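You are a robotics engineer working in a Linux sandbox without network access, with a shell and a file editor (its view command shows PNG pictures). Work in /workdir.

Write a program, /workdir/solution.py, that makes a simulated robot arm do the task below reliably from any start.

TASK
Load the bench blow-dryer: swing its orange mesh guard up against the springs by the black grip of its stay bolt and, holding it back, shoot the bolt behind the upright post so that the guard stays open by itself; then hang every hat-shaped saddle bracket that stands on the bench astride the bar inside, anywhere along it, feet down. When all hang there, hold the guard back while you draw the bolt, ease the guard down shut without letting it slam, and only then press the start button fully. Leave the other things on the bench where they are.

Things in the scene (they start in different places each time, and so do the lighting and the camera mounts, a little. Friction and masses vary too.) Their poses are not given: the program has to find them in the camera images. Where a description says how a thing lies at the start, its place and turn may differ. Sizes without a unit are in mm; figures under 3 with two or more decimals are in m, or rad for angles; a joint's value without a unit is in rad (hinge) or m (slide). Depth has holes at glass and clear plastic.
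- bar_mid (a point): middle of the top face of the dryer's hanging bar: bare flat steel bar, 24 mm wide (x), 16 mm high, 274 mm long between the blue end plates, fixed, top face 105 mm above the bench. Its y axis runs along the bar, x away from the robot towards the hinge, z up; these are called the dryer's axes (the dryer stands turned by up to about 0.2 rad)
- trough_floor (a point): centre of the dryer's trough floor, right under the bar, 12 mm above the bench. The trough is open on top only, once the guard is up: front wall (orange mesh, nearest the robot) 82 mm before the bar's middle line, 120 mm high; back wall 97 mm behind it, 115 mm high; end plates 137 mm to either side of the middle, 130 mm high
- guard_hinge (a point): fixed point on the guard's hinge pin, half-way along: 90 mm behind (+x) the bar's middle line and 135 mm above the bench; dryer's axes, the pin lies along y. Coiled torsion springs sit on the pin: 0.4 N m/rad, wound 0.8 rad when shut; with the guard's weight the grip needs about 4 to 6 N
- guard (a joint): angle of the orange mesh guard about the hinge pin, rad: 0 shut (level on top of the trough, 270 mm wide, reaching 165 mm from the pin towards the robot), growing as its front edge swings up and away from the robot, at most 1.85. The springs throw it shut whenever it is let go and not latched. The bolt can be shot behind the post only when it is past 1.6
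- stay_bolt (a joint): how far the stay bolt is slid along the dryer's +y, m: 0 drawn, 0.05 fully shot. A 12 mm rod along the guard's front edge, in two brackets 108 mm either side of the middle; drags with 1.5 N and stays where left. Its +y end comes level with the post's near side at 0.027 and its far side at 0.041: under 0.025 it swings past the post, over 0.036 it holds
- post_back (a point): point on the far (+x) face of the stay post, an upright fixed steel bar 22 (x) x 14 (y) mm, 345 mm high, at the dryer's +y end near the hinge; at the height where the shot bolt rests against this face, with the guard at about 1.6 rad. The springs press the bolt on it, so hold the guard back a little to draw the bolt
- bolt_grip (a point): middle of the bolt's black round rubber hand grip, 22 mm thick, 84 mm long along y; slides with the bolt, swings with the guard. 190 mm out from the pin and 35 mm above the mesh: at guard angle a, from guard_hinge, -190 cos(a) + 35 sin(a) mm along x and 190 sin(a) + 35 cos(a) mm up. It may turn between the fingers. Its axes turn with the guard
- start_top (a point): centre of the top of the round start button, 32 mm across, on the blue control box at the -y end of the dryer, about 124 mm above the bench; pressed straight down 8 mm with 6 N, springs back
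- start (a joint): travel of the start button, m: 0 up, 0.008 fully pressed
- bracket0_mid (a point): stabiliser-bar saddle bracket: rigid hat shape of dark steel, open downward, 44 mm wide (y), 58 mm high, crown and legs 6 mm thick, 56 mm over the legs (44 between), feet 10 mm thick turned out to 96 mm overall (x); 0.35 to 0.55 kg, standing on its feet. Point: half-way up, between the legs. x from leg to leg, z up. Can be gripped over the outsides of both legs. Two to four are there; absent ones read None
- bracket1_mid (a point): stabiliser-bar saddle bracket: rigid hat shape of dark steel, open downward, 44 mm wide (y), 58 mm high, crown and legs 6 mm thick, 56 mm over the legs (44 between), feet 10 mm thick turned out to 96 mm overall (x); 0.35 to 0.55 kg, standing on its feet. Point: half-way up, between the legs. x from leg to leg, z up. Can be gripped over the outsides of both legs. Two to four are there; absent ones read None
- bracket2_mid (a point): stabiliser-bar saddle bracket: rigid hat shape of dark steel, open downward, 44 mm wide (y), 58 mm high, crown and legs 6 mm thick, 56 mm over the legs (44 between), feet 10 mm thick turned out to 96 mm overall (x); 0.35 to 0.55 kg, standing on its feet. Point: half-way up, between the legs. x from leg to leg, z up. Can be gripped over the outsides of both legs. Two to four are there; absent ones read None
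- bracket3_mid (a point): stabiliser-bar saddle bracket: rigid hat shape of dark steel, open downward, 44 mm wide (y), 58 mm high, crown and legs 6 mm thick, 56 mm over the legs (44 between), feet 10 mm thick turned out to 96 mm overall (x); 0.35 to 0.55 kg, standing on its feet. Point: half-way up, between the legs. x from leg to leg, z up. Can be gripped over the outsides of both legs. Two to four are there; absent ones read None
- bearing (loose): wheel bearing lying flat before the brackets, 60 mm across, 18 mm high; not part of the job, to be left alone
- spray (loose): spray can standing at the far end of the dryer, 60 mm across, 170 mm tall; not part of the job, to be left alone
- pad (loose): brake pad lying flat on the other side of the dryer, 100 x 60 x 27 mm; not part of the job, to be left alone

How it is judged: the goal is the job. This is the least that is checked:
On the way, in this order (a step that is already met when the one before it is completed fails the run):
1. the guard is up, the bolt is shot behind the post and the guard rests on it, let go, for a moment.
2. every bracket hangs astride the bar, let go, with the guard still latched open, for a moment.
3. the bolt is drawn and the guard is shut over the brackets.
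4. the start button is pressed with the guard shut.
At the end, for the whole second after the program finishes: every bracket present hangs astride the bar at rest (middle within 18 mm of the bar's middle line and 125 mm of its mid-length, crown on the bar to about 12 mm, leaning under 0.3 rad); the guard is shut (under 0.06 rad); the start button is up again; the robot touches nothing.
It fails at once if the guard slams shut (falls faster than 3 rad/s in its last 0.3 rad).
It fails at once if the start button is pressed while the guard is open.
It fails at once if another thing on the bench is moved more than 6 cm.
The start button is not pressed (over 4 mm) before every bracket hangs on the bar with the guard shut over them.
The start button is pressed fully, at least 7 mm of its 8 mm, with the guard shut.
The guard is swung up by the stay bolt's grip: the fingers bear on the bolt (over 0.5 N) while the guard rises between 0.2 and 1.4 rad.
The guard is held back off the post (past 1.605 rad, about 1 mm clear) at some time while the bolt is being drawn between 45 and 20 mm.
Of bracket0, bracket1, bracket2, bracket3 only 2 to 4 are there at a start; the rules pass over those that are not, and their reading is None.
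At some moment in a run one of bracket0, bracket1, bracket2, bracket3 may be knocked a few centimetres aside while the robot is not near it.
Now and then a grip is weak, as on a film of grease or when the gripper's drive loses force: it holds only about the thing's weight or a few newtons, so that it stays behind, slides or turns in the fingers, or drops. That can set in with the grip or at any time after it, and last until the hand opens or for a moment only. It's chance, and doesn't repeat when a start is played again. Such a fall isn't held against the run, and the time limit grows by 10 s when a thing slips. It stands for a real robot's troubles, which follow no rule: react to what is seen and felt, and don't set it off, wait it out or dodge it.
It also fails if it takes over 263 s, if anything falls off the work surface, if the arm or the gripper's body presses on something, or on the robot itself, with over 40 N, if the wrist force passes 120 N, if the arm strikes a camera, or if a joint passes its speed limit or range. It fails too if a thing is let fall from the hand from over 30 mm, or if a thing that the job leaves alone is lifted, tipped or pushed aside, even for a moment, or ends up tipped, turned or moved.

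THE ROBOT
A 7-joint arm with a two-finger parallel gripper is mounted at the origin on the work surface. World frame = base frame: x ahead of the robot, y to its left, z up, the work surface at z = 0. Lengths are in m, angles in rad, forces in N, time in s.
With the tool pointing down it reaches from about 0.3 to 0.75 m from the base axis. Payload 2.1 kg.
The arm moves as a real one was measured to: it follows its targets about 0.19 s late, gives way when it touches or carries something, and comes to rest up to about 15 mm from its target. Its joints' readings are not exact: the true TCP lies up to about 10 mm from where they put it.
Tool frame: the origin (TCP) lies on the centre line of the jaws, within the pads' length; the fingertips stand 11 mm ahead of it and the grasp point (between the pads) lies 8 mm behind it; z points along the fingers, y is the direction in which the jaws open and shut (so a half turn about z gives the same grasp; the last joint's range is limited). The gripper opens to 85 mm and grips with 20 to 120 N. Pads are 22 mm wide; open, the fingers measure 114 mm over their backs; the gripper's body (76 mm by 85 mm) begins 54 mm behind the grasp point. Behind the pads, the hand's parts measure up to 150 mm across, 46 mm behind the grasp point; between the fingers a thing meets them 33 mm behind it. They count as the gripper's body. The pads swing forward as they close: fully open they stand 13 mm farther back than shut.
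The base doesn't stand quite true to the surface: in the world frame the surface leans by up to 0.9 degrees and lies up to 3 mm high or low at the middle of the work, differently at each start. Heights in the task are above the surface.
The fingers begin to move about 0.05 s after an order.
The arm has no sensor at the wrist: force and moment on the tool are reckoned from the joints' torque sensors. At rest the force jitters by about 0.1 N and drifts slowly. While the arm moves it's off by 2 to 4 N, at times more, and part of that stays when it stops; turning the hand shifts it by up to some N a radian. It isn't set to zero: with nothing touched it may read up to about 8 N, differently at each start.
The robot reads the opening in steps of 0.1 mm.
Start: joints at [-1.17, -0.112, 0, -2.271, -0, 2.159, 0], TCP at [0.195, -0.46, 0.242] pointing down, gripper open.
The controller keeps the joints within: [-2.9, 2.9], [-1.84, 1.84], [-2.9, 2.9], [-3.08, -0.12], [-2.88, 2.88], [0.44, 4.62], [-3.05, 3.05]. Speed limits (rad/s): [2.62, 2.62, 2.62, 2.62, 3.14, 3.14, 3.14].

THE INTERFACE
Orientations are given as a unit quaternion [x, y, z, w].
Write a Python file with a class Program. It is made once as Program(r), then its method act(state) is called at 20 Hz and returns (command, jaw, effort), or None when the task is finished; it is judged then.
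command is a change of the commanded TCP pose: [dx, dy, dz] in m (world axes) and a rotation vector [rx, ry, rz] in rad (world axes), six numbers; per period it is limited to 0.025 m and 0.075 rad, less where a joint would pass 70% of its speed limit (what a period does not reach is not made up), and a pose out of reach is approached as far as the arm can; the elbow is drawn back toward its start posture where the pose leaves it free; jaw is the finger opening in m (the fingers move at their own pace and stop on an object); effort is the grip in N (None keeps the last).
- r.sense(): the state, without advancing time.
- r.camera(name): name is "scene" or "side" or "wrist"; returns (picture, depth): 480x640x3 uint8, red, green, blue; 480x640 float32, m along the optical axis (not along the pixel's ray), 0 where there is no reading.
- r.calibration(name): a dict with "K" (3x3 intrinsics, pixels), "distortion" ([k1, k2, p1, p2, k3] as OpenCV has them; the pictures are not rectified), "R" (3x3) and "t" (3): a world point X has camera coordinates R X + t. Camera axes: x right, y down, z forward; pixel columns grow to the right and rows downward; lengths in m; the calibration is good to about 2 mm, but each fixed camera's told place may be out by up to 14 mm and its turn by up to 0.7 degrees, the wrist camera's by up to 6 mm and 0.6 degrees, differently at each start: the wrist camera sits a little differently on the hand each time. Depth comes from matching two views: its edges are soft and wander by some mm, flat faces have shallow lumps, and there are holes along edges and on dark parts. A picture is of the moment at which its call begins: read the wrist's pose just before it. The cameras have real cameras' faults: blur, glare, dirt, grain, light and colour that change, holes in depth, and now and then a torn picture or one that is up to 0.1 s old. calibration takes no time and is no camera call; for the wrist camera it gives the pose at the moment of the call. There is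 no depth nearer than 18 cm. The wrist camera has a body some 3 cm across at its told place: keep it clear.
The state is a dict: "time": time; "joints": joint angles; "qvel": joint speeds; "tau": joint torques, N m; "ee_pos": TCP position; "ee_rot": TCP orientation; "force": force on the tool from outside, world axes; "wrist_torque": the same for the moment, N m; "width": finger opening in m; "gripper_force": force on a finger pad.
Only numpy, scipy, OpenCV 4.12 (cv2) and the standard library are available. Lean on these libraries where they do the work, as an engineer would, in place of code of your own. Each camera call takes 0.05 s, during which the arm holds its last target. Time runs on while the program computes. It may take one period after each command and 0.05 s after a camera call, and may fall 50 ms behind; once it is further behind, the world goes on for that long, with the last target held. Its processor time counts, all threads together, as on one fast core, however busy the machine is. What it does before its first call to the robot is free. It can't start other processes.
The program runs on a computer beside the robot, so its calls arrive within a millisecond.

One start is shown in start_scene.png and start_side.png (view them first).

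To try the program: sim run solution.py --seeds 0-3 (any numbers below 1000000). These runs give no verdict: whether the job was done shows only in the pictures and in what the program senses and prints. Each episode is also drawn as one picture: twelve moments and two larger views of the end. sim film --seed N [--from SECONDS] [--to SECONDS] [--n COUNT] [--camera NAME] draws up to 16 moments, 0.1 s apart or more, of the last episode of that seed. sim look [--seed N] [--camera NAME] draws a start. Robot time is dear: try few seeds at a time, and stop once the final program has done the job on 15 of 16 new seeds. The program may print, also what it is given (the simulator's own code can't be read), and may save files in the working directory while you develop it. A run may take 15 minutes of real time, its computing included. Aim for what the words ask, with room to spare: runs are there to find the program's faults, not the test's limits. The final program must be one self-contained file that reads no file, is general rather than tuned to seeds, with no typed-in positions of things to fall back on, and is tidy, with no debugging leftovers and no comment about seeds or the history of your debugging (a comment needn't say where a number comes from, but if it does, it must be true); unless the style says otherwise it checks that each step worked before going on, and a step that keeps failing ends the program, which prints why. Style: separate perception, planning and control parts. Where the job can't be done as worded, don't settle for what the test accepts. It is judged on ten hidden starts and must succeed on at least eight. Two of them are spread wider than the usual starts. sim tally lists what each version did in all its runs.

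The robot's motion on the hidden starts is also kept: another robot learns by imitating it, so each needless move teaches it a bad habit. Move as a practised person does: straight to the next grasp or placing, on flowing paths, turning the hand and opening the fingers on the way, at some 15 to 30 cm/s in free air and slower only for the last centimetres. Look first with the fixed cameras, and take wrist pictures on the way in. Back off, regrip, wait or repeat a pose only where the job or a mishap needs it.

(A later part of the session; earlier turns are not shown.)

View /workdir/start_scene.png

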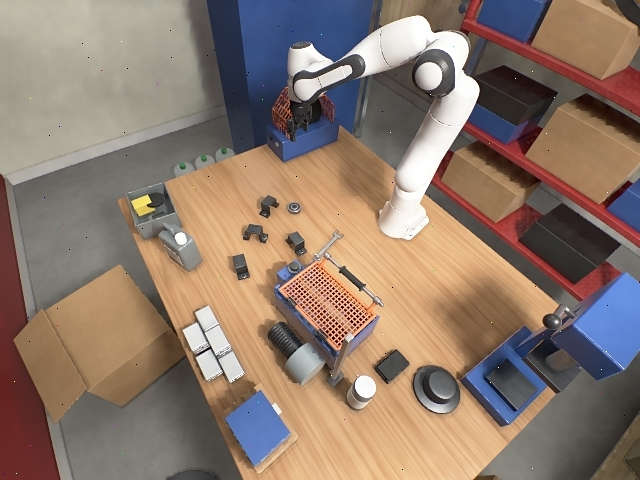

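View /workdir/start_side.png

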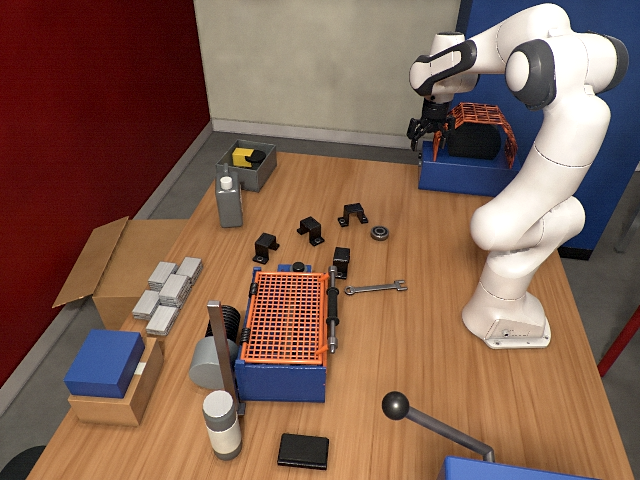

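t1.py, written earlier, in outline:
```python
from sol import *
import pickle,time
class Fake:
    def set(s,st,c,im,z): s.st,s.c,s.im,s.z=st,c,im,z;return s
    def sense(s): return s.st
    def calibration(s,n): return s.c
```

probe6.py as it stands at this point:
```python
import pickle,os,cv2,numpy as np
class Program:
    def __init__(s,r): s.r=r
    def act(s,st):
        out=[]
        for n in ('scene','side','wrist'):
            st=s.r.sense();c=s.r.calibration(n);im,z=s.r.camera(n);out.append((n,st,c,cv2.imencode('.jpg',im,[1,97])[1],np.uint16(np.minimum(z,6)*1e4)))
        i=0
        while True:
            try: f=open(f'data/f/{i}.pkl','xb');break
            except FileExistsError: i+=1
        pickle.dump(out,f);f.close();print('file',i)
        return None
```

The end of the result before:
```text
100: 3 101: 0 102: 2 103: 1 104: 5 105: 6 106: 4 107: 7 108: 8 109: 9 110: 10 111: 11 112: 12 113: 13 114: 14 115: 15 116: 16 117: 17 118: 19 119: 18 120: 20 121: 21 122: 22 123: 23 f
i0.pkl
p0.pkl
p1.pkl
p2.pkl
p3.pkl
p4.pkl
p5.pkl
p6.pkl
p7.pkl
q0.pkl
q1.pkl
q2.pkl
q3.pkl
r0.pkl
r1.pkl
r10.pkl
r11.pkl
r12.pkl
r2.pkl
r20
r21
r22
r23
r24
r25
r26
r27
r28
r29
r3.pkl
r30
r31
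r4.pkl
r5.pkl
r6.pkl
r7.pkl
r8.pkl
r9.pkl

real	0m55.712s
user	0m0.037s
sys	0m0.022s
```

```bash
cd /workdir && cat t1.py | head -30; cat > fx.py <<'E'
from t1 import *
import pickle,glob,sys
def fixed(i):
    shots=pickle.load(open(f'data/f/{i}.pkl','rb')) if i<100 else [pickle.load(open(x,'rb')) for x in sorted(glob.glob(f'data/r{i-100}/*.pkl'))[:4]]
    F=Fake();V=[]
    for n,st,c,im,z in shots:
        if n=='wrist' or len(V)==2: continue
        F.set(st,c,cv2.imdecode(im,1),np.float32(z)/1e4);v=Camera(F,n,1).take();v.n=n
        v.level(v.find_bench(np.zeros(3)),np.array([.5,0,0]));V.append(v)
    return V,dryer_from_afar(V)
if __name__=='__main__':
  ims=[]
  for i in list(range(24))+[124,125,126,127,128,129,130,131]:
    V,D=fixed(i);print('==',i,D.origin.round(3),round(D.yaw,2))
    for view in V:
        dryer=D;im=view.picture[...,::-1].copy()
        chosen = np.flatnonzero((view.height > 0.025) & (view.height < 0.25) & in_reach(view.points))
        chosen = chosen[~on_dryer(dryer, view.points[chosen], 0.012)]
        xy, height, col = view.points[chosen, :2], view.height[chosen], view.colours(chosen)
        bench = np.median(view.colours(np.flatnonzero(np.abs(view.height) < 0.005)[::20]),0)
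        for group in clusters(xy, 0.006):
            peak = np.percentile(height[group], 95)
            top = group[height[group] > peak - 0.012]
            if len(group)>15 and .03<peak<.09:
                c=np.median(xy[top],0);m=np.median(col[top],0)
                print('   ',view.n[:2],len(group),c.round(2),D.local(np.r_[c,0])[:2].round(2),'pk %.3f ptp %.3f all %.3f red %.2f sat %.2f/%.2f'%(peak,np.ptp(xy[top],axis=0).max(),np.ptp(xy[group],axis=0).max(),m[0]/bench[0],1-m[2]/m[0],1-bench[2]/bench[0]))
                cv2.circle(im,tuple(np.int32(view.pixels(np.r_[c,.03])[0])),22,(0,255,0),1)
        if view.n=='scene':cv2.putText(im,str(i),(110,130),0,.8,(0,255,0),2);ims.append(im[100:400,100:500])
  for k in range(2):cv2.imwrite(f'pics/c{k}.png',np.vstack([np.hstack(ims[i:i+4]) for i in range(16*k,16*k+16,4)]))
E
python3 fx.py
```

View /workdir/pics/c0.png

View /workdir/pics/c1.png

```text
from sol import *
import pickle,time
np.set_printoptions(precision=4,suppress=True,linewidth=160)
class Fake:
    def set(s,st,c,im,z): s.st,s.c,s.im,s.z=st,c,im,z;return s
    def sense(s): return s.st
    def calibration(s,n): return s.c
    def camera(s,n): return s.im,s.z
if __name__=='__main__':
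 ims=[]
 for i in range(8):
    d=pickle.load(open(f'data/p{i}.pkl','rb'));t=time.process_time()
    V=[Camera(Fake().set(d['state'],*d[n][0]),n,1).take() for n in('scene','side')];t1=time.process_time()
    for v in V:v.find_bench(np.zeros(3))
    D=dryer_from_afar(V);B=brackets_from_afar(V,D);C=find_clutter(V,D)
    print(i,D.origin,round(D.yaw,2),[np.r_[b.origin[:2],b.yaw].round(3) for b in B],len(C),round(t1-t,2),round(time.process_time()-t1,2))
    im=V[1].picture[...,::-1].copy();im=cv2.resize(im,None,fx=2,fy=2)
    for b in B:
        for box in BRACKET[[0,3,4]]:
            cv2.polylines(im,[cv2.convexHull(np.int32(2*V[1].pixels(b.world(box_corners(box))+V[1].on_bench(b.origin[:2])[2]*UP)))],True,(0,255,0))
    for p in V[1].pixels(C): cv2.circle(im,np.int32(2*p).tolist(),1,(255,0,255))
    ims.append(im[300:660,400:880])
 cv2.imwrite('pics/a.png',np.vstack([np.hstack(ims[:4]),np.hstack(ims[4:])]))
 for f in range(4):
  log,shots=pickle.load(open(f'data/q{f}.pkl','rb'))
  V=[Camera(Fake().set(*s[1:]),s[0],1).take() for s in shots[:2]]
  for v in V:v.find_bench(np.zeros(3))
  D=dryer_from_afar(V);F=Fake().set(*shots[2][1:]);W=Camera(F,'wrist',2);print(f,D.origin,D.yaw,W.calibrate_on_fingers(),W.shift)
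  for k,s in enumerate(shots[2:]):
    F.set(*s[1:]);t=time.process_time();v=W.take();v.find_bench(np.zeros(3),D);d=dryer_from_bolt(v,D);B=find_brackets(v,D);bt=find_button(v,D)
== 0 [0.466 0.216 0.   ] 0.03
    sc 131 [ 0.44 -0.14] [-0.04 -0.35] pk 0.062 ptp 0.049 all 0.072 red 1.08 sat -0.06/0.29
    sc 222 [0.46 0.46] [0.   0.25] pk 0.033 ptp 0.103 all 0.103 red 0.33 sat -0.07/0.29
    sc 941 [0.45 0.6 ] [0.   0.38] pk 0.066 ptp 0.083 all 0.107 red 0.48 sat -0.16/0.29
    sc 178 [ 0.57 -0.08] [ 0.1 -0.3] pk 0.063 ptp 0.055 all 0.073 red 1.16 sat -0.01/0.29
    si 250 [ 0.43 -0.14] [-0.05 -0.36] pk 0.060 ptp 0.055 all 0.089 red 0.27 sat -0.22/0.37
    si 269 [ 0.56 -0.08] [ 0.08 -0.3 ] pk 0.060 ptp 0.103 all 0.119 red 0.30 sat -0.26/0.37
== 1 [0.556 0.082 0.   ] 0.22
    sc 2488 [0.19 0.66] [-0.23  0.64] pk 0.074 ptp 0.115 all 0.167 red 0.46 sat 0.05/0.42
    sc 815 [0.38 0.59] [-0.06  0.54] pk 0.063 ptp 0.077 all 0.103 red 0.84 sat 0.06/0.42
    sc 298 [0.4  0.41] [-0.08  0.35] pk 0.033 ptp 0.090 all 0.090 red 0.50 sat 0.15/0.42
    sc 101 [ 0.41 -0.34] [-0.24 -0.38] pk 0.060 ptp 0.045 all 0.070 red 0.33 sat 0.13/0.42
    sc 113 [ 0.53 -0.35] [-0.12 -0.41] pk 0.062 ptp 0.054 all 0.066 red 0.33 sat 0.11/0.42
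    sc 164 [ 0.62 -0.27] [-0.01 -0.36] pk 0.058 ptp 0.059 all 0.083 red 0.34 sat 0.12/0.42
    sc 39 [0.74 0.03] [ 0.17 -0.09] pk 0.083 ptp 0.034 all 0.052 red 0.39 sat 0.26/0.42
    sc 20 [ 0.82 -0.02] [ 0.23 -0.15] pk 0.038 ptp 0.061 all 0.061 red 1.08 sat 0.07/0.42
    si 797 [0.39 0.44] [-0.08  0.39] pk 0.030 ptp 0.094 all 0.094 red 0.29 sat 0.20/0.53
    si 166 [ 0.41 -0.31] [-0.23 -0.35] pk 0.055 ptp 0.052 all 0.076 red 0.13 sat 0.25/0.53
    si 165 [ 0.52 -0.32] [-0.12 -0.39] pk 0.058 ptp 0.064 all 0.110 red 0.09 sat 0.34/0.53
    si 84 [ 0.61 -0.23] [-0.02 -0.32] pk 0.060 ptp 0.057 all 0.091 red 0.16 sat 0.39/0.53
    si 156 [0.81 0.08] [ 0.25 -0.06] pk 0.049 ptp 0.097 all 0.097 red 0.80 sat 0.14/0.53
== 2 [0.525 0.038 0.   ] -0.05
    sc 784 [0.38 0.55] [-0.17  0.5 ] pk 0.067 ptp 0.079 all 0.104 red 0.40 sat 0.18/0.53
    sc 129 [ 0.39 -0.47] [-0.11 -0.52] pk 0.056 ptp 0.065 all 0.088 red 0.48 sat 0.22/0.53
    sc 238 [0.44 0.42] [-0.11  0.38] pk 0.031 ptp 0.096 all 0.096 red 0.34 sat 0.26/0.53
    sc 116 [ 0.45 -0.27] [-0.06 -0.31] pk 0.058 ptp 0.053 all 0.078 red 0.56 sat 0.23/0.53
    sc 108 [ 0.56 -0.4 ] [ 0.06 -0.44] pk 0.061 ptp 0.050 all 0.064 red 0.63 sat 0.23/0.53
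    sc 172 [ 0.6  -0.27] [ 0.09 -0.3 ] pk 0.062 ptp 0.056 all 0.065 red 0.72 sat 0.20/0.53
    sc 65 [0.82 0.05] [0.29 0.03] pk 0.050 ptp 0.103 all 0.140 red 1.50 sat 0.01/0.53
    si 345 [0.38 0.5 ] [-0.17  0.45] pk 0.062 ptp 0.063 all 0.077 red 0.73 sat -0.02/0.42
    si 184 [ 0.39 -0.49] [-0.1  -0.53] pk 0.063 ptp 0.066 all 0.066 red 0.62 sat 0.09/0.42
    si 260 [ 0.45 -0.28] [-0.06 -0.33] pk 0.056 ptp 0.095 all 0.131 red 0.63 sat -0.01/0.42
    si 142 [ 0.56 -0.43] [ 0.06 -0.46] pk 0.058 ptp 0.052 all 0.070 red 0.67 sat 0.04/0.42
    si 288 [ 0.6  -0.29] [ 0.1  -0.32] pk 0.064 ptp 0.061 all 0.124 red 0.75 sat 0.02/0.42
    si 18 [ 0.68 -0.06] [ 0.16 -0.09] pk 0.055 ptp 0.019 all 0.038 red 0.21 sat -0.09/0.42
    si 29 [0.82 0.04] [0.29 0.02] pk 0.049 ptp 0.026 all 0.029 red 0.60 sat 0.08/0.42
== 3 [0.518 0.168 0.   ] -0.13
    sc 2479 [0.19 0.68] [-0.39  0.46] pk 0.076 ptp 0.117 all 0.169 red 0.51 sat -0.07/0.34
    sc 810 [0.39 0.53] [-0.17  0.34] pk 0.066 ptp 0.085 all 0.115 red 0.88 sat -0.04/0.34
    sc 326 [0.43 0.4 ] [-0.11  0.22] pk 0.033 ptp 0.089 all 0.089 red 0.45 sat 0.03/0.34
    sc 122 [ 0.42 -0.45] [-0.02 -0.63] pk 0.065 ptp 0.058 all 0.059 red 0.38 sat 0.00/0.34
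    sc 169 [ 0.45 -0.15] [-0.03 -0.32] pk 0.060 ptp 0.058 all 0.081 red 0.46 sat -0.02/0.34
    sc 50 [0.76 0.23] [0.23 0.1 ] pk 0.077 ptp 0.033 all 0.049 red 0.57 sat 0.09/0.34
    si 187 [0.39 0.49] [-0.16  0.31] pk 0.061 ptp 0.048 all 0.054 red 0.39 sat 0.04/0.51
    si 460 [0.42 0.39] [-0.13  0.2 ] pk 0.030 ptp 0.088 all 0.088 red 0.28 sat 0.14/0.51
    si 157 [ 0.43 -0.45] [-0.01 -0.63] pk 0.055 ptp 0.069 all 0.079 red 0.25 sat -0.03/0.51
    si 24 [0.42 0.01] [-0.08 -0.17] pk 0.083 ptp 0.024 all 0.034 red 0.97 sat 0.43/0.51
    si 274 [ 0.46 -0.15] [-0.02 -0.32] pk 0.061 ptp 0.058 all 0.079 red 0.40 sat 0.10/0.51
    si 19 [0.73 0.03] [ 0.23 -0.11] pk 0.037 ptp 0.040 all 0.040 red 0.88 sat 0.49/0.51
    si 64 [0.76 0.23] [0.23 0.1 ] pk 0.074 ptp 0.037 all 0.048 red 0.77 sat 0.27/0.51
== 4 [0.558 0.026 0.   ] 0.02
    sc 2565 [0.19 0.66] [-0.35  0.65] pk 0.076 ptp 0.115 all 0.169 red 0.36 sat -0.08/0.43
    sc 839 [0.38 0.54] [-0.16  0.52] pk 0.064 ptp 0.079 all 0.100 red 0.70 sat -0.01/0.43
    sc 96 [ 0.39 -0.39] [-0.18 -0.42] pk 0.059 ptp 0.049 all 0.068 red 0.29 sat 0.11/0.43
    sc 212 [0.43 0.38] [-0.11  0.36] pk 0.032 ptp 0.083 all 0.083 red 0.42 sat 0.08/0.43
    sc 164 [ 0.51 -0.31] [-0.05 -0.33] pk 0.060 ptp 0.056 all 0.078 red 0.29 sat 0.12/0.43
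    si 114 [ 0.4  -0.39] [-0.17 -0.41] pk 0.060 ptp 0.048 all 0.065 red 0.14 sat -0.17/0.52
    si 471 [0.41 0.38] [-0.13  0.36] pk 0.031 ptp 0.084 all 0.084 red 0.24 sat 0.10/0.52
    si 20 [0.39 0.5 ] [-0.16  0.48] pk 0.042 ptp 0.013 all 0.019 red 0.20 sat 0.03/0.52
    si 224 [ 0.52 -0.29] [-0.05 -0.32] pk 0.058 ptp 0.054 all 0.089 red 0.14 sat 0.19/0.52
    si 19 [0.6  0.36] [0.05 0.33] pk 0.043 ptp 0.042 all 0.042 red 1.05 sat 0.50/0.52
== 5 [0.512 0.105 0.   ] -0.09
    sc 2613 [0.2  0.67] [-0.37  0.54] pk 0.074 ptp 0.119 all 0.167 red 0.37 sat -0.11/0.38
    sc 785 [0.38 0.54] [-0.17  0.42] pk 0.066 ptp 0.076 all 0.106 red 0.51 sat -0.07/0.38
    sc 251 [0.42 0.4 ] [-0.12  0.29] pk 0.032 ptp 0.090 all 0.090 red 0.38 sat 0.06/0.38
    sc 175 [ 0.57 -0.2 ] [ 0.08 -0.3 ] pk 0.061 ptp 0.054 all 0.074 red 0.99 sat -0.05/0.38
    sc 176 [ 0.67 -0.21] [ 0.19 -0.3 ] pk 0.065 ptp 0.052 all 0.071 red 0.90 sat -0.04/0.38
    sc 25 [ 0.75 -0.33] [ 0.28 -0.41] pk 0.083 ptp 0.013 all 0.020 red 0.51 sat 0.38/0.38
    sc 87 [0.75 0.17] [0.23 0.08] pk 0.079 ptp 0.064 all 0.072 red 0.72 sat 0.06/0.38
    si 719 [0.36 0.53] [-0.19  0.41] pk 0.065 ptp 0.074 all 0.087 red 0.85 sat -0.07/0.32
    si 709 [0.4 0.4] [-0.13  0.29] pk 0.031 ptp 0.090 all 0.090 red 0.37 sat 0.06/0.32
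    si 276 [ 0.55 -0.19] [ 0.07 -0.29] pk 0.056 ptp 0.092 all 0.123 red 0.60 sat -0.04/0.32
    si 17 [0.58 0.37] [0.04 0.27] pk 0.089 ptp 0.004 all 0.049 red 0.60 sat 0.27/0.32
    si 211 [ 0.65 -0.2 ] [ 0.17 -0.29] pk 0.059 ptp 0.071 all 0.098 red 0.51 sat -0.03/0.32
    si 258 [0.81 0.07] [ 0.3  -0.01] pk 0.058 ptp 0.089 all 0.125 red 1.01 sat 0.00/0.32
== 6 [0.503 0.103 0.   ] 0.03
    sc 2488 [0.19 0.67] [-0.3   0.57] pk 0.075 ptp 0.118 all 0.168 red 0.31 sat -0.14/0.40
    sc 782 [0.35 0.52] [-0.14  0.43] pk 0.064 ptp 0.078 all 0.104 red 0.48 sat -0.05/0.40
    sc 285 [0.4  0.41] [-0.09  0.31] pk 0.031 ptp 0.101 all 0.101 red 0.31 sat 0.03/0.40
    sc 141 [ 0.41 -0.34] [-0.1  -0.44] pk 0.060 ptp 0.054 all 0.077 red 0.42 sat 0.02/0.40
    sc 159 [ 0.58 -0.34] [ 0.06 -0.44] pk 0.061 ptp 0.062 all 0.079 red 0.51 sat 0.04/0.40
    sc 209 [ 0.58 -0.18] [ 0.07 -0.28] pk 0.060 ptp 0.063 all 0.082 red 0.56 sat 0.04/0.40
    sc 23 [0.82 0.07] [ 0.31 -0.04] pk 0.053 ptp 0.046 all 0.052 red 1.02 sat 0.01/0.40
    sc 28 [ 0.82 -0.02] [ 0.31 -0.13] pk 0.036 ptp 0.056 all 0.056 red 1.16 sat 0.00/0.40
    si 463 [0.35 0.5 ] [-0.14  0.4 ] pk 0.063 ptp 0.065 all 0.078 red 0.55 sat -0.03/0.46
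    si 698 [0.42 0.4 ] [-0.08  0.3 ] pk 0.031 ptp 0.090 all 0.090 red 0.30 sat 0.02/0.46
    si 215 [ 0.41 -0.34] [-0.1  -0.44] pk 0.062 ptp 0.061 all 0.062 red 0.39 sat -0.01/0.46
    si 217 [ 0.57 -0.14] [ 0.06 -0.24] pk 0.075 ptp 0.060 all 0.121 red 0.29 sat 0.31/0.46
    si 184 [ 0.58 -0.34] [ 0.06 -0.45] pk 0.056 ptp 0.060 all 0.066 red 0.35 sat 0.04/0.46
    si 153 [0.82 0.03] [ 0.31 -0.08] pk 0.048 ptp 0.148 all 0.159 red 0.68 sat 0.12/0.46
== 7 [0.518 0.112 0.   ] 0.12
    sc 818 [0.39 0.58] [-0.07  0.48] pk 0.064 ptp 0.077 all 0.098 red 0.57 sat 0.01/0.41
    sc 319 [0.42 0.43] [-0.06  0.33] pk 0.031 ptp 0.093 all 0.093 red 0.42 sat 0.11/0.41
    sc 139 [ 0.56 -0.19] [ 0.01 -0.3 ] pk 0.060 ptp 0.055 all 0.075 red 0.38 sat 0.05/0.41
    sc 149 [ 0.58 -0.42] [-0.   -0.53] pk 0.058 ptp 0.065 all 0.069 red 0.34 sat 0.08/0.41
    si 574 [0.41 0.45] [-0.07  0.35] pk 0.030 ptp 0.086 all 0.086 red 0.19 sat 0.25/0.54
    si 21 [0.49 0.28] [-0.01  0.17] pk 0.077 ptp 0.026 all 0.026 red 0.12 sat -0.39/0.54
    si 53 [ 0.56 -0.42] [-0.02 -0.53] pk 0.061 ptp 0.030 all 0.036 red 0.18 sat 0.38/0.54
    si 125 [ 0.57 -0.17] [ 0.01 -0.29] pk 0.057 ptp 0.043 all 0.075 red 0.13 sat 0.11/0.54
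    si 47 [ 0.58 -0.4 ] [ 0.01 -0.52] pk 0.059 ptp 0.029 all 0.036 red 0.16 sat 0.29/0.54
    si 19 [0.69 0.04] [ 0.16 -0.09] pk 0.052 ptp 0.019 all 0.038 red 0.43 sat 0.41/0.54
== 8 [0.544 0.045 0.   ] -0.02
    sc 2571 [0.19 0.67] [-0.37  0.62] pk 0.075 ptp 0.119 all 0.165 red 0.33 sat -0.19/0.40
    sc 144 [ 0.36 -0.33] [-0.18 -0.38] pk 0.062 ptp 0.060 all 0.082 red 0.44 sat -0.03/0.40
    sc 929 [0.39 0.57] [-0.17  0.52] pk 0.067 ptp 0.076 all 0.102 red 0.59 sat -0.08/0.40
    sc 218 [0.45 0.44] [-0.11  0.39] pk 0.032 ptp 0.122 all 0.122 red 0.36 sat 0.09/0.40
    sc 203 [ 0.62 -0.27] [ 0.08 -0.32] pk 0.061 ptp 0.068 all 0.093 red 0.47 sat 0.01/0.40
    sc 212 [0.81 0.07] [0.27 0.03] pk 0.053 ptp 0.083 all 0.178 red 1.22 sat 0.00/0.40
    si 209 [ 0.39 -0.32] [-0.15 -0.37] pk 0.065 ptp 0.070 all 0.080 red 0.20 sat 0.10/0.53
    si 392 [0.43 0.43] [-0.12  0.39] pk 0.031 ptp 0.091 all 0.091 red 0.17 sat 0.21/0.53
    si 197 [ 0.65 -0.27] [ 0.11 -0.31] pk 0.062 ptp 0.054 all 0.093 red 0.22 sat 0.09/0.53
    si 78 [0.78 0.15] [0.23 0.11] pk 0.084 ptp 0.020 all 0.038 red 0.41 sat 0.34/0.53
== 9 [0.547 0.131 0.   ] -0.03
    sc 801 [0.4  0.61] [-0.16  0.48] pk 0.065 ptp 0.077 all 0.100 red 0.47 sat -0.03/0.38
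    sc 129 [ 0.39 -0.14] [-0.15 -0.28] pk 0.058 ptp 0.060 all 0.071 red 0.78 sat 0.02/0.38
    sc 297 [0.41 0.4 ] [-0.14  0.27] pk 0.033 ptp 0.086 all 0.086 red 0.36 sat 0.18/0.38
    sc 122 [ 0.53 -0.3 ] [-0.01 -0.43] pk 0.059 ptp 0.056 all 0.064 red 0.45 sat 0.03/0.38
    sc 82 [ 0.65 -0.2 ] [ 0.11 -0.33] pk 0.058 ptp 0.063 all 0.069 red 0.56 sat 0.05/0.38
    sc 177 [ 0.69 -0.05] [ 0.15 -0.17] pk 0.059 ptp 0.050 all 0.071 red 0.68 sat -0.01/0.38
    sc 17 [0.78 0.23] [0.23 0.1 ] pk 0.055 ptp 0.028 all 0.037 red 0.71 sat 0.36/0.38
    si 282 [ 0.39 -0.15] [-0.15 -0.28] pk 0.058 ptp 0.058 all 0.078 red 0.24 sat 0.02/0.46
    si 481 [0.4  0.41] [-0.15  0.28] pk 0.031 ptp 0.091 all 0.091 red 0.13 sat 0.00/0.46
    si 192 [ 0.51 -0.32] [-0.03 -0.45] pk 0.056 ptp 0.068 all 0.096 red 0.20 sat 0.14/0.46
    si 204 [ 0.65 -0.21] [ 0.11 -0.33] pk 0.058 ptp 0.060 all 0.092 red 0.22 sat 0.03/0.46
    si 168 [ 0.68 -0.05] [ 0.13 -0.17] pk 0.070 ptp 0.058 all 0.098 red 0.25 sat 0.05/0.46
    si 19 [0.69 0.04] [ 0.15 -0.09] pk 0.062 ptp 0.018 all 0.042 red 0.27 sat 0.20/0.46
    si 19 [0.78 0.21] [0.23 0.08] pk 0.046 ptp 0.016 all 0.037 red 0.74 sat 0.43/0.46
    si 19 [ 0.81 -0.01] [ 0.27 -0.13] pk 0.080 ptp 0.003 all 0.054 red 0.95 sat 0.38/0.46
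    si 51 [0.81 0.09] [ 0.27 -0.03] pk 0.054 ptp 0.038 all 0.038 red 1.20 sat 0.03/0.46
== 10 [0.51  0.053 0.   ] -0.02
    sc 2851 [0.2  0.67] [-0.32  0.62] pk 0.075 ptp 0.127 all 0.172 red 0.42 sat 0.08/0.40
    sc 811 [0.35 0.53] [-0.16  0.47] pk 0.065 ptp 0.076 all 0.104 red 0.53 sat 0.11/0.40
    sc 161 [ 0.34 -0.26] [-0.16 -0.31] pk 0.060 ptp 0.059 all 0.072 red 0.61 sat 0.18/0.40
    sc 366 [0.41 0.4 ] [-0.11  0.34] pk 0.032 ptp 0.088 all 0.088 red 0.45 sat 0.14/0.40
    sc 119 [ 0.48 -0.34] [-0.03 -0.39] pk 0.059 ptp 0.056 all 0.063 red 0.77 sat 0.13/0.40
    sc 158 [ 0.6  -0.33] [ 0.1  -0.38] pk 0.055 ptp 0.058 all 0.081 red 0.93 sat 0.08/0.40
    sc 175 [ 0.7  -0.16] [ 0.19 -0.21] pk 0.061 ptp 0.063 all 0.067 red 1.03 sat 0.04/0.40
    sc 19 [0.82 0.03] [ 0.31 -0.02] pk 0.045 ptp 0.012 all 0.050 red 1.02 sat -0.01/0.40
    si 209 [ 0.35 -0.27] [-0.16 -0.33] pk 0.056 ptp 0.057 all 0.086 red 0.69 sat 0.07/0.52
    si 421 [0.36 0.49] [-0.16  0.43] pk 0.063 ptp 0.065 all 0.077 red 0.76 sat 0.06/0.52
    si 541 [0.4  0.39] [-0.12  0.33] pk 0.030 ptp 0.091 all 0.091 red 0.25 sat 0.19/0.52
    si 203 [ 0.48 -0.35] [-0.02 -0.4 ] pk 0.060 ptp 0.054 all 0.097 red 0.76 sat 0.06/0.52
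    si 222 [ 0.61 -0.34] [ 0.11 -0.39] pk 0.060 ptp 0.060 all 0.088 red 0.77 sat 0.08/0.52
    si 267 [ 0.71 -0.17] [ 0.2  -0.22] pk 0.064 ptp 0.059 all 0.086 red 0.80 sat 0.08/0.52
    si 28 [ 0.69 -0.04] [ 0.18 -0.09] pk 0.061 ptp 0.037 all 0.047 red 0.28 sat 0.59/0.52
== 11 [0.504 0.152 0.   ] 0.06
    sc 766 [0.37 0.54] [-0.11  0.39] pk 0.065 ptp 0.078 all 0.101 red 0.36 sat -0.02/0.42
    sc 309 [0.39 0.4 ] [-0.09  0.25] pk 0.034 ptp 0.119 all 0.119 red 0.29 sat 0.08/0.42
    sc 139 [ 0.46 -0.25] [-0.06 -0.4 ] pk 0.062 ptp 0.063 all 0.077 red 1.19 sat 0.04/0.42
    sc 98 [ 0.54 -0.43] [ 0.   -0.59] pk 0.063 ptp 0.046 all 0.062 red 0.73 sat 0.05/0.42
    sc 165 [ 0.55 -0.12] [ 0.03 -0.28] pk 0.057 ptp 0.054 all 0.075 red 1.00 sat 0.01/0.42
    sc 42 [0.82 0.05] [ 0.31 -0.12] pk 0.052 ptp 0.023 all 0.123 red 1.37 sat 0.03/0.42
    si 610 [0.39 0.4 ] [-0.1   0.25] pk 0.031 ptp 0.095 all 0.095 red 0.13 sat 0.18/0.48
    si 237 [ 0.48 -0.26] [-0.05 -0.41] pk 0.058 ptp 0.062 all 0.072 red 0.26 sat 0.07/0.48
    si 167 [ 0.56 -0.43] [ 0.02 -0.59] pk 0.061 ptp 0.050 all 0.077 red 0.24 sat 0.12/0.48
    si 179 [ 0.57 -0.13] [ 0.05 -0.28] pk 0.061 ptp 0.068 all 0.098 red 0.22 sat 0.03/0.48
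< truncated lines 187-265 >
...tp 0.086 all 0.086 red 0.27 sat 0.17/0.47
    sc 843 [0.4  0.55] [-0.09  0.36] pk 0.063 ptp 0.082 all 0.108 red 0.45 sat 0.05/0.47
    sc 175 [ 0.42 -0.11] [-0.03 -0.3 ] pk 0.059 ptp 0.062 all 0.070 red 0.42 sat 0.19/0.47
    sc 235 [ 0.61 -0.05] [ 0.16 -0.23] pk 0.060 ptp 0.061 all 0.072 red 0.55 sat 0.13/0.47
    sc 226 [0.81 0.06] [ 0.35 -0.1 ] pk 0.056 ptp 0.078 all 0.172 red 1.15 sat 0.00/0.47
    si 209 [ 0.37 -0.23] [-0.07 -0.43] pk 0.059 ptp 0.062 all 0.081 red 0.32 sat 0.06/0.55
    si 255 [ 0.43 -0.1 ] [-0.01 -0.29] pk 0.063 ptp 0.092 all 0.136 red 0.44 sat -0.02/0.55
    si 250 [ 0.63 -0.05] [ 0.18 -0.23] pk 0.063 ptp 0.065 all 0.095 red 0.94 sat 0.00/0.55
    si 83 [0.82 0.06] [ 0.36 -0.11] pk 0.051 ptp 0.064 all 0.089 red 0.59 sat -0.03/0.55
== 18 [0.54  0.159 0.   ] -0.07
    sc 126 [ 0.34 -0.42] [-0.15 -0.59] pk 0.057 ptp 0.055 all 0.077 red 0.48 sat -0.02/0.34
    sc 951 [0.38 0.56] [-0.18  0.39] pk 0.064 ptp 0.082 all 0.105 red 0.56 sat -0.01/0.34
    sc 303 [0.48 0.43] [-0.08  0.27] pk 0.040 ptp 0.093 all 0.099 red 0.47 sat 0.03/0.34
    sc 171 [ 0.49 -0.16] [-0.03 -0.32] pk 0.058 ptp 0.058 all 0.066 red 0.51 sat -0.01/0.34
    sc 30 [0.71 0.06] [ 0.17 -0.09] pk 0.075 ptp 0.028 all 0.039 red 0.45 sat 0.18/0.34
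    sc 165 [0.81 0.06] [ 0.28 -0.08] pk 0.056 ptp 0.082 all 0.173 red 1.27 sat 0.00/0.34
    si 199 [ 0.35 -0.39] [-0.15 -0.56] pk 0.059 ptp 0.059 all 0.079 red 0.21 sat -0.07/0.46
    si 66 [0.4  0.54] [-0.17  0.37] pk 0.049 ptp 0.023 all 0.029 red 0.42 sat -0.03/0.46
    si 722 [0.48 0.46] [-0.08  0.3 ] pk 0.030 ptp 0.088 all 0.088 red 0.24 sat 0.07/0.46
    si 250 [ 0.49 -0.13] [-0.03 -0.29] pk 0.064 ptp 0.056 all 0.092 red 0.26 sat 0.07/0.46
== 19 [0.52 0.13 0.  ] -0.07
    sc 2614 [0.19 0.66] [-0.37  0.51] pk 0.077 ptp 0.113 all 0.168 red 0.83 sat -0.01/0.19
    sc 923 [0.38 0.54] [-0.17  0.4 ] pk 0.066 ptp 0.085 all 0.108 red 0.98 sat 0.01/0.19
    sc 130 [ 0.47 -0.38] [-0.02 -0.52] pk 0.063 ptp 0.056 all 0.073 red 0.66 sat 0.07/0.19
    sc 172 [ 0.56 -0.22] [ 0.06 -0.35] pk 0.059 ptp 0.055 all 0.078 red 0.72 sat 0.05/0.19
    sc 162 [0.81 0.06] [ 0.3  -0.05] pk 0.054 ptp 0.080 all 0.164 red 1.00 sat 0.01/0.19
    si 340 [0.4  0.51] [-0.15  0.38] pk 0.063 ptp 0.058 all 0.073 red 0.39 sat -0.03/0.52
    si 818 [0.48 0.45] [-0.06  0.32] pk 0.030 ptp 0.088 all 0.088 red 0.41 sat 0.15/0.52
    si 108 [ 0.48 -0.39] [-0.01 -0.52] pk 0.058 ptp 0.052 all 0.057 red 0.26 sat 0.07/0.52
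    si 215 [ 0.56 -0.22] [ 0.07 -0.35] pk 0.060 ptp 0.059 all 0.094 red 0.23 sat 0.05/0.52
    si 33 [0.76 0.21] [0.23 0.1 ] pk 0.072 ptp 0.025 all 0.032 red 0.65 sat 0.13/0.52
== 20 [0.504 0.147 0.   ] 0.04
    sc 2416 [0.19 0.67] [-0.29  0.54] pk 0.075 ptp 0.120 all 0.165 red 0.25 sat -0.35/0.26
    sc 153 [ 0.38 -0.26] [-0.14 -0.4 ] pk 0.061 ptp 0.061 all 0.078 red 0.53 sat -0.14/0.26
    sc 219 [0.42 0.38] [-0.07  0.23] pk 0.030 ptp 0.088 all 0.088 red 0.29 sat -0.13/0.26
    sc 840 [0.43 0.55] [-0.06  0.41] pk 0.065 ptp 0.085 all 0.107 red 0.44 sat -0.22/0.26
    sc 176 [ 0.57 -0.31] [ 0.05 -0.45] pk 0.061 ptp 0.065 all 0.071 red 0.46 sat -0.14/0.26
    si 168 [ 0.39 -0.25] [-0.13 -0.4 ] pk 0.061 ptp 0.052 all 0.066 red 0.22 sat 0.11/0.44
    si 618 [0.4  0.39] [-0.09  0.25] pk 0.031 ptp 0.089 all 0.089 red 0.16 sat 0.00/0.44
    si 218 [0.43 0.52] [-0.06  0.38] pk 0.061 ptp 0.043 all 0.057 red 0.49 sat -0.05/0.44
    si 210 [ 0.58 -0.29] [ 0.06 -0.44] pk 0.059 ptp 0.064 all 0.079 red 0.21 sat 0.09/0.44
== 21 [0.494 0.19  0.   ] 0.01
    sc 819 [0.36 0.54] [-0.13  0.35] pk 0.064 ptp 0.081 all 0.109 red 0.55 sat 0.02/0.43
    sc 128 [ 0.36 -0.26] [-0.14 -0.45] pk 0.060 ptp 0.056 all 0.072 red 0.44 sat 0.08/0.43
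    sc 329 [0.38 0.41] [-0.11  0.22] pk 0.032 ptp 0.095 all 0.095 red 0.31 sat 0.14/0.43
    sc 115 [ 0.45 -0.36] [-0.05 -0.55] pk 0.058 ptp 0.056 all 0.064 red 0.51 sat 0.05/0.43
    sc 149 [ 0.59 -0.2 ] [ 0.09 -0.39] pk 0.057 ptp 0.054 all 0.068 red 0.66 sat 0.04/0.43
    sc 65 [ 0.82 -0.01] [ 0.32 -0.2 ] pk 0.040 ptp 0.079 all 0.082 red 1.10 sat 0.05/0.43
    sc 46 [0.81 0.06] [ 0.32 -0.13] pk 0.055 ptp 0.051 all 0.077 red 1.14 sat 0.05/0.43
    si 263 [0.38 0.51] [-0.11  0.32] pk 0.064 ptp 0.053 all 0.070 red 0.33 sat -0.02/0.52
    si 191 [ 0.38 -0.25] [-0.12 -0.44] pk 0.059 ptp 0.058 all 0.070 red 0.30 sat 0.03/0.52
    si 695 [0.39 0.41] [-0.11  0.22] pk 0.031 ptp 0.089 all 0.089 red 0.17 sat 0.26/0.52
    si 116 [ 0.48 -0.36] [-0.02 -0.55] pk 0.056 ptp 0.054 all 0.063 red 0.28 sat 0.30/0.52
    si 202 [ 0.61 -0.2 ] [ 0.11 -0.39] pk 0.060 ptp 0.050 all 0.084 red 0.28 sat 0.15/0.52
    si 31 [0.72 0.31] [0.23 0.12] pk 0.060 ptp 0.015 all 0.026 red 0.74 sat 0.34/0.52
== 22 [0.534 0.11  0.   ] -0.1
    sc 2706 [0.2  0.68] [-0.4   0.53] pk 0.075 ptp 0.112 all 0.167 red 0.41 sat -0.17/0.33
    sc 822 [0.37 0.54] [-0.21  0.41] pk 0.064 ptp 0.079 all 0.113 red 0.55 sat -0.09/0.33
    sc 169 [ 0.5  -0.21] [-0.   -0.32] pk 0.060 ptp 0.060 all 0.081 red 0.49 sat -0.04/0.33
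    sc 123 [ 0.59 -0.37] [ 0.11 -0.48] pk 0.059 ptp 0.053 all 0.065 red 0.52 sat -0.04/0.33
    sc 206 [ 0.68 -0.04] [ 0.16 -0.14] pk 0.059 ptp 0.050 all 0.073 red 0.55 sat -0.09/0.33
    si 16 [0.19 0.3 ] [-0.37  0.16] pk 0.040 ptp 0.066 all 0.066 red 1.04 sat 0.51/0.52
    si 497 [0.4  0.39] [-0.16  0.27] pk 0.031 ptp 0.092 all 0.092 red 0.24 sat 0.13/0.52
    si 284 [ 0.5  -0.23] [-0.   -0.35] pk 0.060 ptp 0.114 all 0.123 red 0.37 sat -0.02/0.52
    si 169 [ 0.59 -0.4 ] [ 0.1 -0.5] pk 0.060 ptp 0.059 all 0.066 red 0.28 sat 0.02/0.52
    si 190 [ 0.66 -0.06] [ 0.15 -0.15] pk 0.072 ptp 0.062 all 0.123 red 0.29 sat -0.02/0.52
    si 18 [0.69 0.  ] [ 0.17 -0.09] pk 0.072 ptp 0.046 all 0.046 red 0.37 sat 0.31/0.52
== 23 [0.527 0.065 0.   ] -0.1
    sc 845 [0.37 0.58] [-0.21  0.5 ] pk 0.066 ptp 0.079 all 0.100 red 0.57 sat -0.09/0.27
    sc 160 [ 0.4  -0.22] [-0.1 -0.3] pk 0.060 ptp 0.064 all 0.085 red 0.57 sat -0.05/0.27
    sc 135 [ 0.49 -0.36] [ 0.01 -0.43] pk 0.060 ptp 0.059 all 0.072 red 0.57 sat -0.07/0.27
    sc 223 [ 0.66 -0.17] [ 0.15 -0.22] pk 0.061 ptp 0.059 all 0.083 red 0.59 sat -0.06/0.27
    sc 56 [0.82 0.05] [0.29 0.01] pk 0.049 ptp 0.063 all 0.124 red 1.05 sat -0.01/0.27
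    si 218 [ 0.4  -0.23] [-0.1  -0.31] pk 0.058 ptp 0.063 all 0.086 red 0.41 sat -0.05/0.43
    si 172 [ 0.49 -0.37] [ 0.   -0.44] pk 0.057 ptp 0.064 all 0.072 red 0.39 sat -0.05/0.43
    si 16 [0.62 0.32] [0.07 0.26] pk 0.041 ptp 0.042 all 0.042 red 1.17 sat 0.36/0.43
    si 177 [ 0.66 -0.18] [ 0.16 -0.23] pk 0.056 ptp 0.061 all 0.079 red 0.38 sat -0.11/0.43
    si 73 [0.82 0.05] [0.29 0.01] pk 0.054 ptp 0.039 all 0.092 red 0.69 sat 0.05/0.43
== 124 [0.541 0.151 0.   ] -0.07
    sc 940 [0.37 0.59] [-0.2   0.42] pk 0.066 ptp 0.076 all 0.106 red 0.46 sat -0.05/0.41
    sc 350 [0.43 0.45] [-0.13  0.29] pk 0.030 ptp 0.094 all 0.094 red 0.32 sat 0.02/0.41
    sc 117 [ 0.5  -0.24] [-0.01 -0.39] pk 0.062 ptp 0.044 all 0.065 red 0.44 sat 0.02/0.41
    sc 257 [ 0.7  -0.02] [ 0.18 -0.16] pk 0.060 ptp 0.061 all 0.083 red 0.48 sat 0.00/0.41
    sc 186 [0.81 0.07] [ 0.28 -0.06] pk 0.056 ptp 0.078 all 0.168 red 1.24 sat 0.01/0.41
    si 811 [0.43 0.45] [-0.13  0.29] pk 0.030 ptp 0.091 all 0.091 red 0.21 sat 0.10/0.51
    si 171 [ 0.52 -0.24] [ 0.01 -0.39] pk 0.059 ptp 0.053 all 0.073 red 0.27 sat -0.04/0.51
    si 362 [ 0.72 -0.02] [ 0.19 -0.16] pk 0.062 ptp 0.099 all 0.121 red 0.32 sat 0.13/0.51
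    si 27 [0.78 0.23] [0.23 0.1 ] pk 0.080 ptp 0.032 all 0.034 red 1.13 sat 0.09/0.51
== 125 [0.519 0.029 0.   ] -0.12
    sc 2470 [0.19 0.68] [-0.4  0.6] pk 0.075 ptp 0.112 all 0.166 red 0.64 sat -0.03/0.41
    sc 130 [ 0.35 -0.29] [-0.13 -0.33] pk 0.061 ptp 0.060 all 0.074 red 0.42 sat 0.14/0.41
    sc 839 [0.37 0.54] [-0.21  0.49] pk 0.065 ptp 0.081 all 0.109 red 0.71 sat -0.01/0.41
    sc 261 [0.41 0.4 ] [-0.15  0.35] pk 0.032 ptp 0.091 all 0.091 red 0.42 sat 0.05/0.41
    sc 181 [ 0.58 -0.2 ] [ 0.09 -0.22] pk 0.062 ptp 0.061 all 0.088 red 0.50 sat -0.00/0.41
    sc 223 [ 0.69 -0.14] [ 0.19 -0.15] pk 0.060 ptp 0.103 all 0.110 red 0.51 sat 0.05/0.41
    sc 148 [0.81 0.06] [0.29 0.06] pk 0.055 ptp 0.078 all 0.170 red 1.16 sat 0.03/0.41
    si 192 [ 0.35 -0.29] [-0.13 -0.33] pk 0.055 ptp 0.056 all 0.067 red 0.17 sat 0.11/0.55
    si 699 [0.4  0.39] [-0.16  0.35] pk 0.030 ptp 0.087 all 0.087 red 0.24 sat 0.15/0.55
    si 18 [0.61 0.33] [0.06 0.31] pk 0.041 ptp 0.035 all 0.046 red 1.06 sat 0.51/0.55
    si 194 [ 0.69 -0.13] [ 0.19 -0.14] pk 0.061 ptp 0.096 all 0.120 red 0.17 sat 0.04/0.55
    si 22 [0.76 0.1 ] [0.23 0.1 ] pk 0.072 ptp 0.002 all 0.014 red 0.83 sat 0.21/0.55
    si 236 [0.81 0.08] [0.29 0.08] pk 0.054 ptp 0.078 all 0.164 red 0.86 sat 0.13/0.55
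== 126 [0.506 0.164 0.   ] 0.1
    sc 2549 [0.19 0.68] [-0.26  0.55] pk 0.075 ptp 0.109 all 0.168 red 0.48 sat -0.01/0.44
    sc 119 [ 0.34 -0.26] [-0.21 -0.41] pk 0.055 ptp 0.056 all 0.074 red 0.34 sat 0.10/0.44
    sc 911 [0.39 0.59] [-0.07  0.43] pk 0.064 ptp 0.082 all 0.110 red 0.70 sat 0.01/0.44
    sc 89 [ 0.46 -0.35] [-0.1  -0.51] pk 0.058 ptp 0.050 all 0.075 red 0.39 sat 0.06/0.44
    sc 124 [ 0.5  -0.24] [-0.05 -0.41] pk 0.057 ptp 0.057 all 0.068 red 0.46 sat 0.08/0.44
    sc 221 [ 0.68 -0.13] [ 0.15 -0.32] pk 0.061 ptp 0.060 all 0.084 red 0.51 sat 0.12/0.44
    sc 59 [0.82 0.05] [ 0.3  -0.14] pk 0.051 ptp 0.051 all 0.121 red 1.12 sat 0.12/0.44
    si 175 [ 0.35 -0.25] [-0.2 -0.4] pk 0.062 ptp 0.064 all 0.076 red 0.23 sat 0.01/0.51
    si 813 [0.42 0.45] [-0.06  0.29] pk 0.031 ptp 0.088 all 0.088 red 0.27 sat 0.07/0.51
    si 196 [ 0.47 -0.35] [-0.08 -0.5 ] pk 0.057 ptp 0.066 all 0.098 red 0.20 sat -0.35/0.51
    si 151 [ 0.51 -0.24] [-0.04 -0.4 ] pk 0.060 ptp 0.053 all 0.063 red 0.20 sat -0.06/0.51
    si 239 [ 0.69 -0.12] [ 0.16 -0.31] pk 0.059 ptp 0.056 all 0.107 red 0.19 sat 0.00/0.51
== 127 [0.512 0.127 0.   ] -0.08
    sc 2752 [0.2  0.68] [-0.36  0.53] pk 0.076 ptp 0.117 all 0.166 red 0.67 sat -0.04/0.39
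    sc 746 [0.36 0.53] [-0.18  0.39] pk 0.065 ptp 0.074 all 0.107 red 1.07 sat -0.01/0.39
    sc 138 [ 0.47 -0.37] [-0.   -0.49] pk 0.061 ptp 0.060 all 0.072 red 0.42 sat 0.05/0.39
    sc 140 [ 0.58 -0.24] [ 0.1  -0.36] pk 0.059 ptp 0.053 all 0.068 red 0.49 sat 0.02/0.39
    si 363 [0.35 0.52] [-0.19  0.37] pk 0.064 ptp 0.058 all 0.072 red 0.57 sat -0.05/0.46
    si 590 [0.43 0.41] [-0.1   0.28] pk 0.031 ptp 0.086 all 0.086 red 0.32 sat 0.04/0.46
    si 182 [ 0.47 -0.36] [-0.   -0.48] pk 0.059 ptp 0.056 all 0.072 red 0.32 sat -0.06/0.46
    si 183 [ 0.58 -0.23] [ 0.1  -0.35] pk 0.055 ptp 0.062 all 0.091 red 0.31 sat -0.09/0.46
    si 43 [0.82 0.07] [ 0.31 -0.04] pk 0.044 ptp 0.078 all 0.078 red 0.68 sat 0.16/0.46
== 128 [0.519 0.029 0.   ] -0.12
    sc 2470 [0.19 0.68] [-0.4  0.6] pk 0.075 ptp 0.112 all 0.166 red 0.64 sat -0.03/0.41
    sc 130 [ 0.35 -0.29] [-0.13 -0.33] pk 0.061 ptp 0.060 all 0.074 red 0.42 sat 0.14/0.41
    sc 839 [0.37 0.54] [-0.21  0.49] pk 0.065 ptp 0.081 all 0.109 red 0.71 sat -0.01/0.41
    sc 261 [0.41 0.4 ] [-0.15  0.35] pk 0.032 ptp 0.091 all 0.091 red 0.42 sat 0.05/0.41
    sc 181 [ 0.58 -0.2 ] [ 0.09 -0.22] pk 0.062 ptp 0.061 all 0.088 red 0.50 sat -0.00/0.41
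    sc 223 [ 0.69 -0.14] [ 0.19 -0.15] pk 0.060 ptp 0.103 all 0.110 red 0.51 sat 0.05/0.41
    sc 148 [0.81 0.06] [0.29 0.06] pk 0.055 ptp 0.078 all 0.170 red 1.16 sat 0.03/0.41
    si 192 [ 0.35 -0.29] [-0.13 -0.33] pk 0.055 ptp 0.056 all 0.067 red 0.17 sat 0.11/0.55
    si 699 [0.4  0.39] [-0.16  0.35] pk 0.030 ptp 0.087 all 0.087 red 0.24 sat 0.15/0.55
    si 18 [0.61 0.33] [0.06 0.31] pk 0.041 ptp 0.035 all 0.046 red 1.06 sat 0.51/0.55
    si 194 [ 0.69 -0.13] [ 0.19 -0.14] pk 0.061 ptp 0.096 all 0.120 red 0.17 sat 0.04/0.55
    si 22 [0.76 0.1 ] [0.23 0.1 ] pk 0.072 ptp 0.002 all 0.014 red 0.83 sat 0.21/0.55
    si 236 [0.81 0.08] [0.29 0.08] pk 0.054 ptp 0.078 all 0.164 red 0.86 sat 0.13/0.55
== 129 [0.526 0.068 0.   ] -0.06
    sc 2426 [0.2  0.68] [-0.36  0.59] pk 0.076 ptp 0.117 all 0.170 red 0.41 sat -0.10/0.40
    sc 783 [0.35 0.55] [-0.2   0.47] pk 0.065 ptp 0.076 all 0.104 red 0.56 sat -0.06/0.40
    sc 106 [ 0.44 -0.4 ] [-0.06 -0.47] pk 0.059 ptp 0.060 all 0.072 red 0.42 sat 0.05/0.40
    sc 158 [ 0.58 -0.29] [ 0.08 -0.35] pk 0.058 ptp 0.055 all 0.073 red 0.46 sat 0.03/0.40
    sc 181 [ 0.65 -0.17] [ 0.14 -0.23] pk 0.062 ptp 0.050 all 0.073 red 0.49 sat -0.02/0.40
    si 631 [0.44 0.42] [-0.1   0.35] pk 0.031 ptp 0.101 all 0.101 red 0.22 sat 0.18/0.55
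    si 139 [ 0.43 -0.41] [-0.06 -0.49] pk 0.059 ptp 0.052 all 0.081 red 0.15 sat 0.11/0.55
    si 120 [ 0.58 -0.3 ] [ 0.08 -0.36] pk 0.061 ptp 0.046 all 0.066 red 0.19 sat 0.00/0.55
    si 139 [0.81 0.07] [0.29 0.02] pk 0.054 ptp 0.061 all 0.117 red 0.83 sat 0.06/0.55
== 130 [0.497 0.234 0.   ] -0.08
    sc 120 [ 0.36 -0.25] [-0.1  -0.49] pk 0.057 ptp 0.063 all 0.079 red 0.65 sat 0.01/0.38
    sc 303 [0.4  0.45] [-0.11  0.21] pk 0.032 ptp 0.090 all 0.090 red 0.31 sat -0.02/0.38
    sc 98 [ 0.44 -0.5 ] [-0.   -0.73] pk 0.058 ptp 0.049 all 0.068 red 0.80 sat 0.01/0.38
    sc 772 [0.52 0.6 ] [-0.01  0.37] pk 0.066 ptp 0.079 all 0.095 red 0.41 sat -0.05/0.38
    sc 193 [ 0.57 -0.16] [ 0.11 -0.39] pk 0.062 ptp 0.057 all 0.090 red 0.94 sat -0.03/0.38
    sc 122 [ 0.6  -0.32] [ 0.15 -0.55] pk 0.061 ptp 0.045 all 0.063 red 1.05 sat -0.01/0.38
    si 220 [ 0.37 -0.24] [-0.09 -0.48] pk 0.058 ptp 0.068 all 0.084 red 1.00 sat -0.05/0.52
    si 156 [ 0.45 -0.48] [ 0.01 -0.72] pk 0.057 ptp 0.057 all 0.077 red 1.06 sat -0.04/0.52
    si 247 [ 0.58 -0.15] [ 0.11 -0.38] pk 0.058 ptp 0.067 all 0.094 red 0.99 sat -0.05/0.52
    si 132 [ 0.61 -0.31] [ 0.15 -0.54] pk 0.056 ptp 0.049 all 0.070 red 1.03 sat -0.04/0.52
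    si 18 [0.74 0.31] [0.23 0.1 ] pk 0.061 ptp 0.022 all 0.025 red 1.00 sat 0.32/0.52
== 131 [0.488 0.188 0.   ] -0.18
    sc 133 [ 0.4  -0.22] [-0.02 -0.42] pk 0.059 ptp 0.054 all 0.072 red 0.69 sat 0.06/0.46
    sc 148 [0.38 0.43] [-0.15  0.22] pk 0.037 ptp 0.107 all 0.107 red 0.32 sat 0.12/0.46
    sc 692 [0.41 0.54] [-0.14  0.34] pk 0.064 ptp 0.080 all 0.105 red 0.57 sat 0.03/0.46
    sc 140 [ 0.45 -0.48] [ 0.08 -0.66] pk 0.064 ptp 0.056 all 0.068 red 0.38 sat 0.11/0.46
    sc 162 [ 0.56 -0.26] [ 0.15 -0.43] pk 0.063 ptp 0.055 all 0.074 red 0.44 sat 0.08/0.46
    sc 151 [ 0.58 -0.05] [ 0.13 -0.22] pk 0.063 ptp 0.043 all 0.061 red 0.55 sat 0.05/0.46
    sc 54 [0.82 0.04] [ 0.35 -0.09] pk 0.052 ptp 0.081 all 0.131 red 1.31 sat 0.05/0.46
    si 814 [0.4  0.44] [-0.13  0.24] pk 0.032 ptp 0.101 all 0.101 red 0.18 sat 0.08/0.50
    si 230 [ 0.41 -0.21] [-0.01 -0.4 ] pk 0.059 ptp 0.058 all 0.079 red 0.51 sat 0.04/0.50
    si 516 [0.43 0.53] [-0.11  0.32] pk 0.065 ptp 0.065 all 0.080 red 0.46 sat 0.00/0.50
    si 206 [ 0.47 -0.46] [ 0.1  -0.64] pk 0.057 ptp 0.072 all 0.086 red 0.30 sat 0.20/0.50
    si 22 [0.53 0.37] [0.   0.19] pk 0.083 ptp 0.008 all 0.035 red 0.56 sat -0.02/0.50
    si 180 [ 0.58 -0.25] [ 0.17 -0.41] pk 0.058 ptp 0.046 all 0.079 red 0.42 sat 0.07/0.50
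    si 116 [ 0.6  -0.03] [ 0.14 -0.19] pk 0.071 ptp 0.050 all 0.073 red 0.33 sat 0.06/0.50
```

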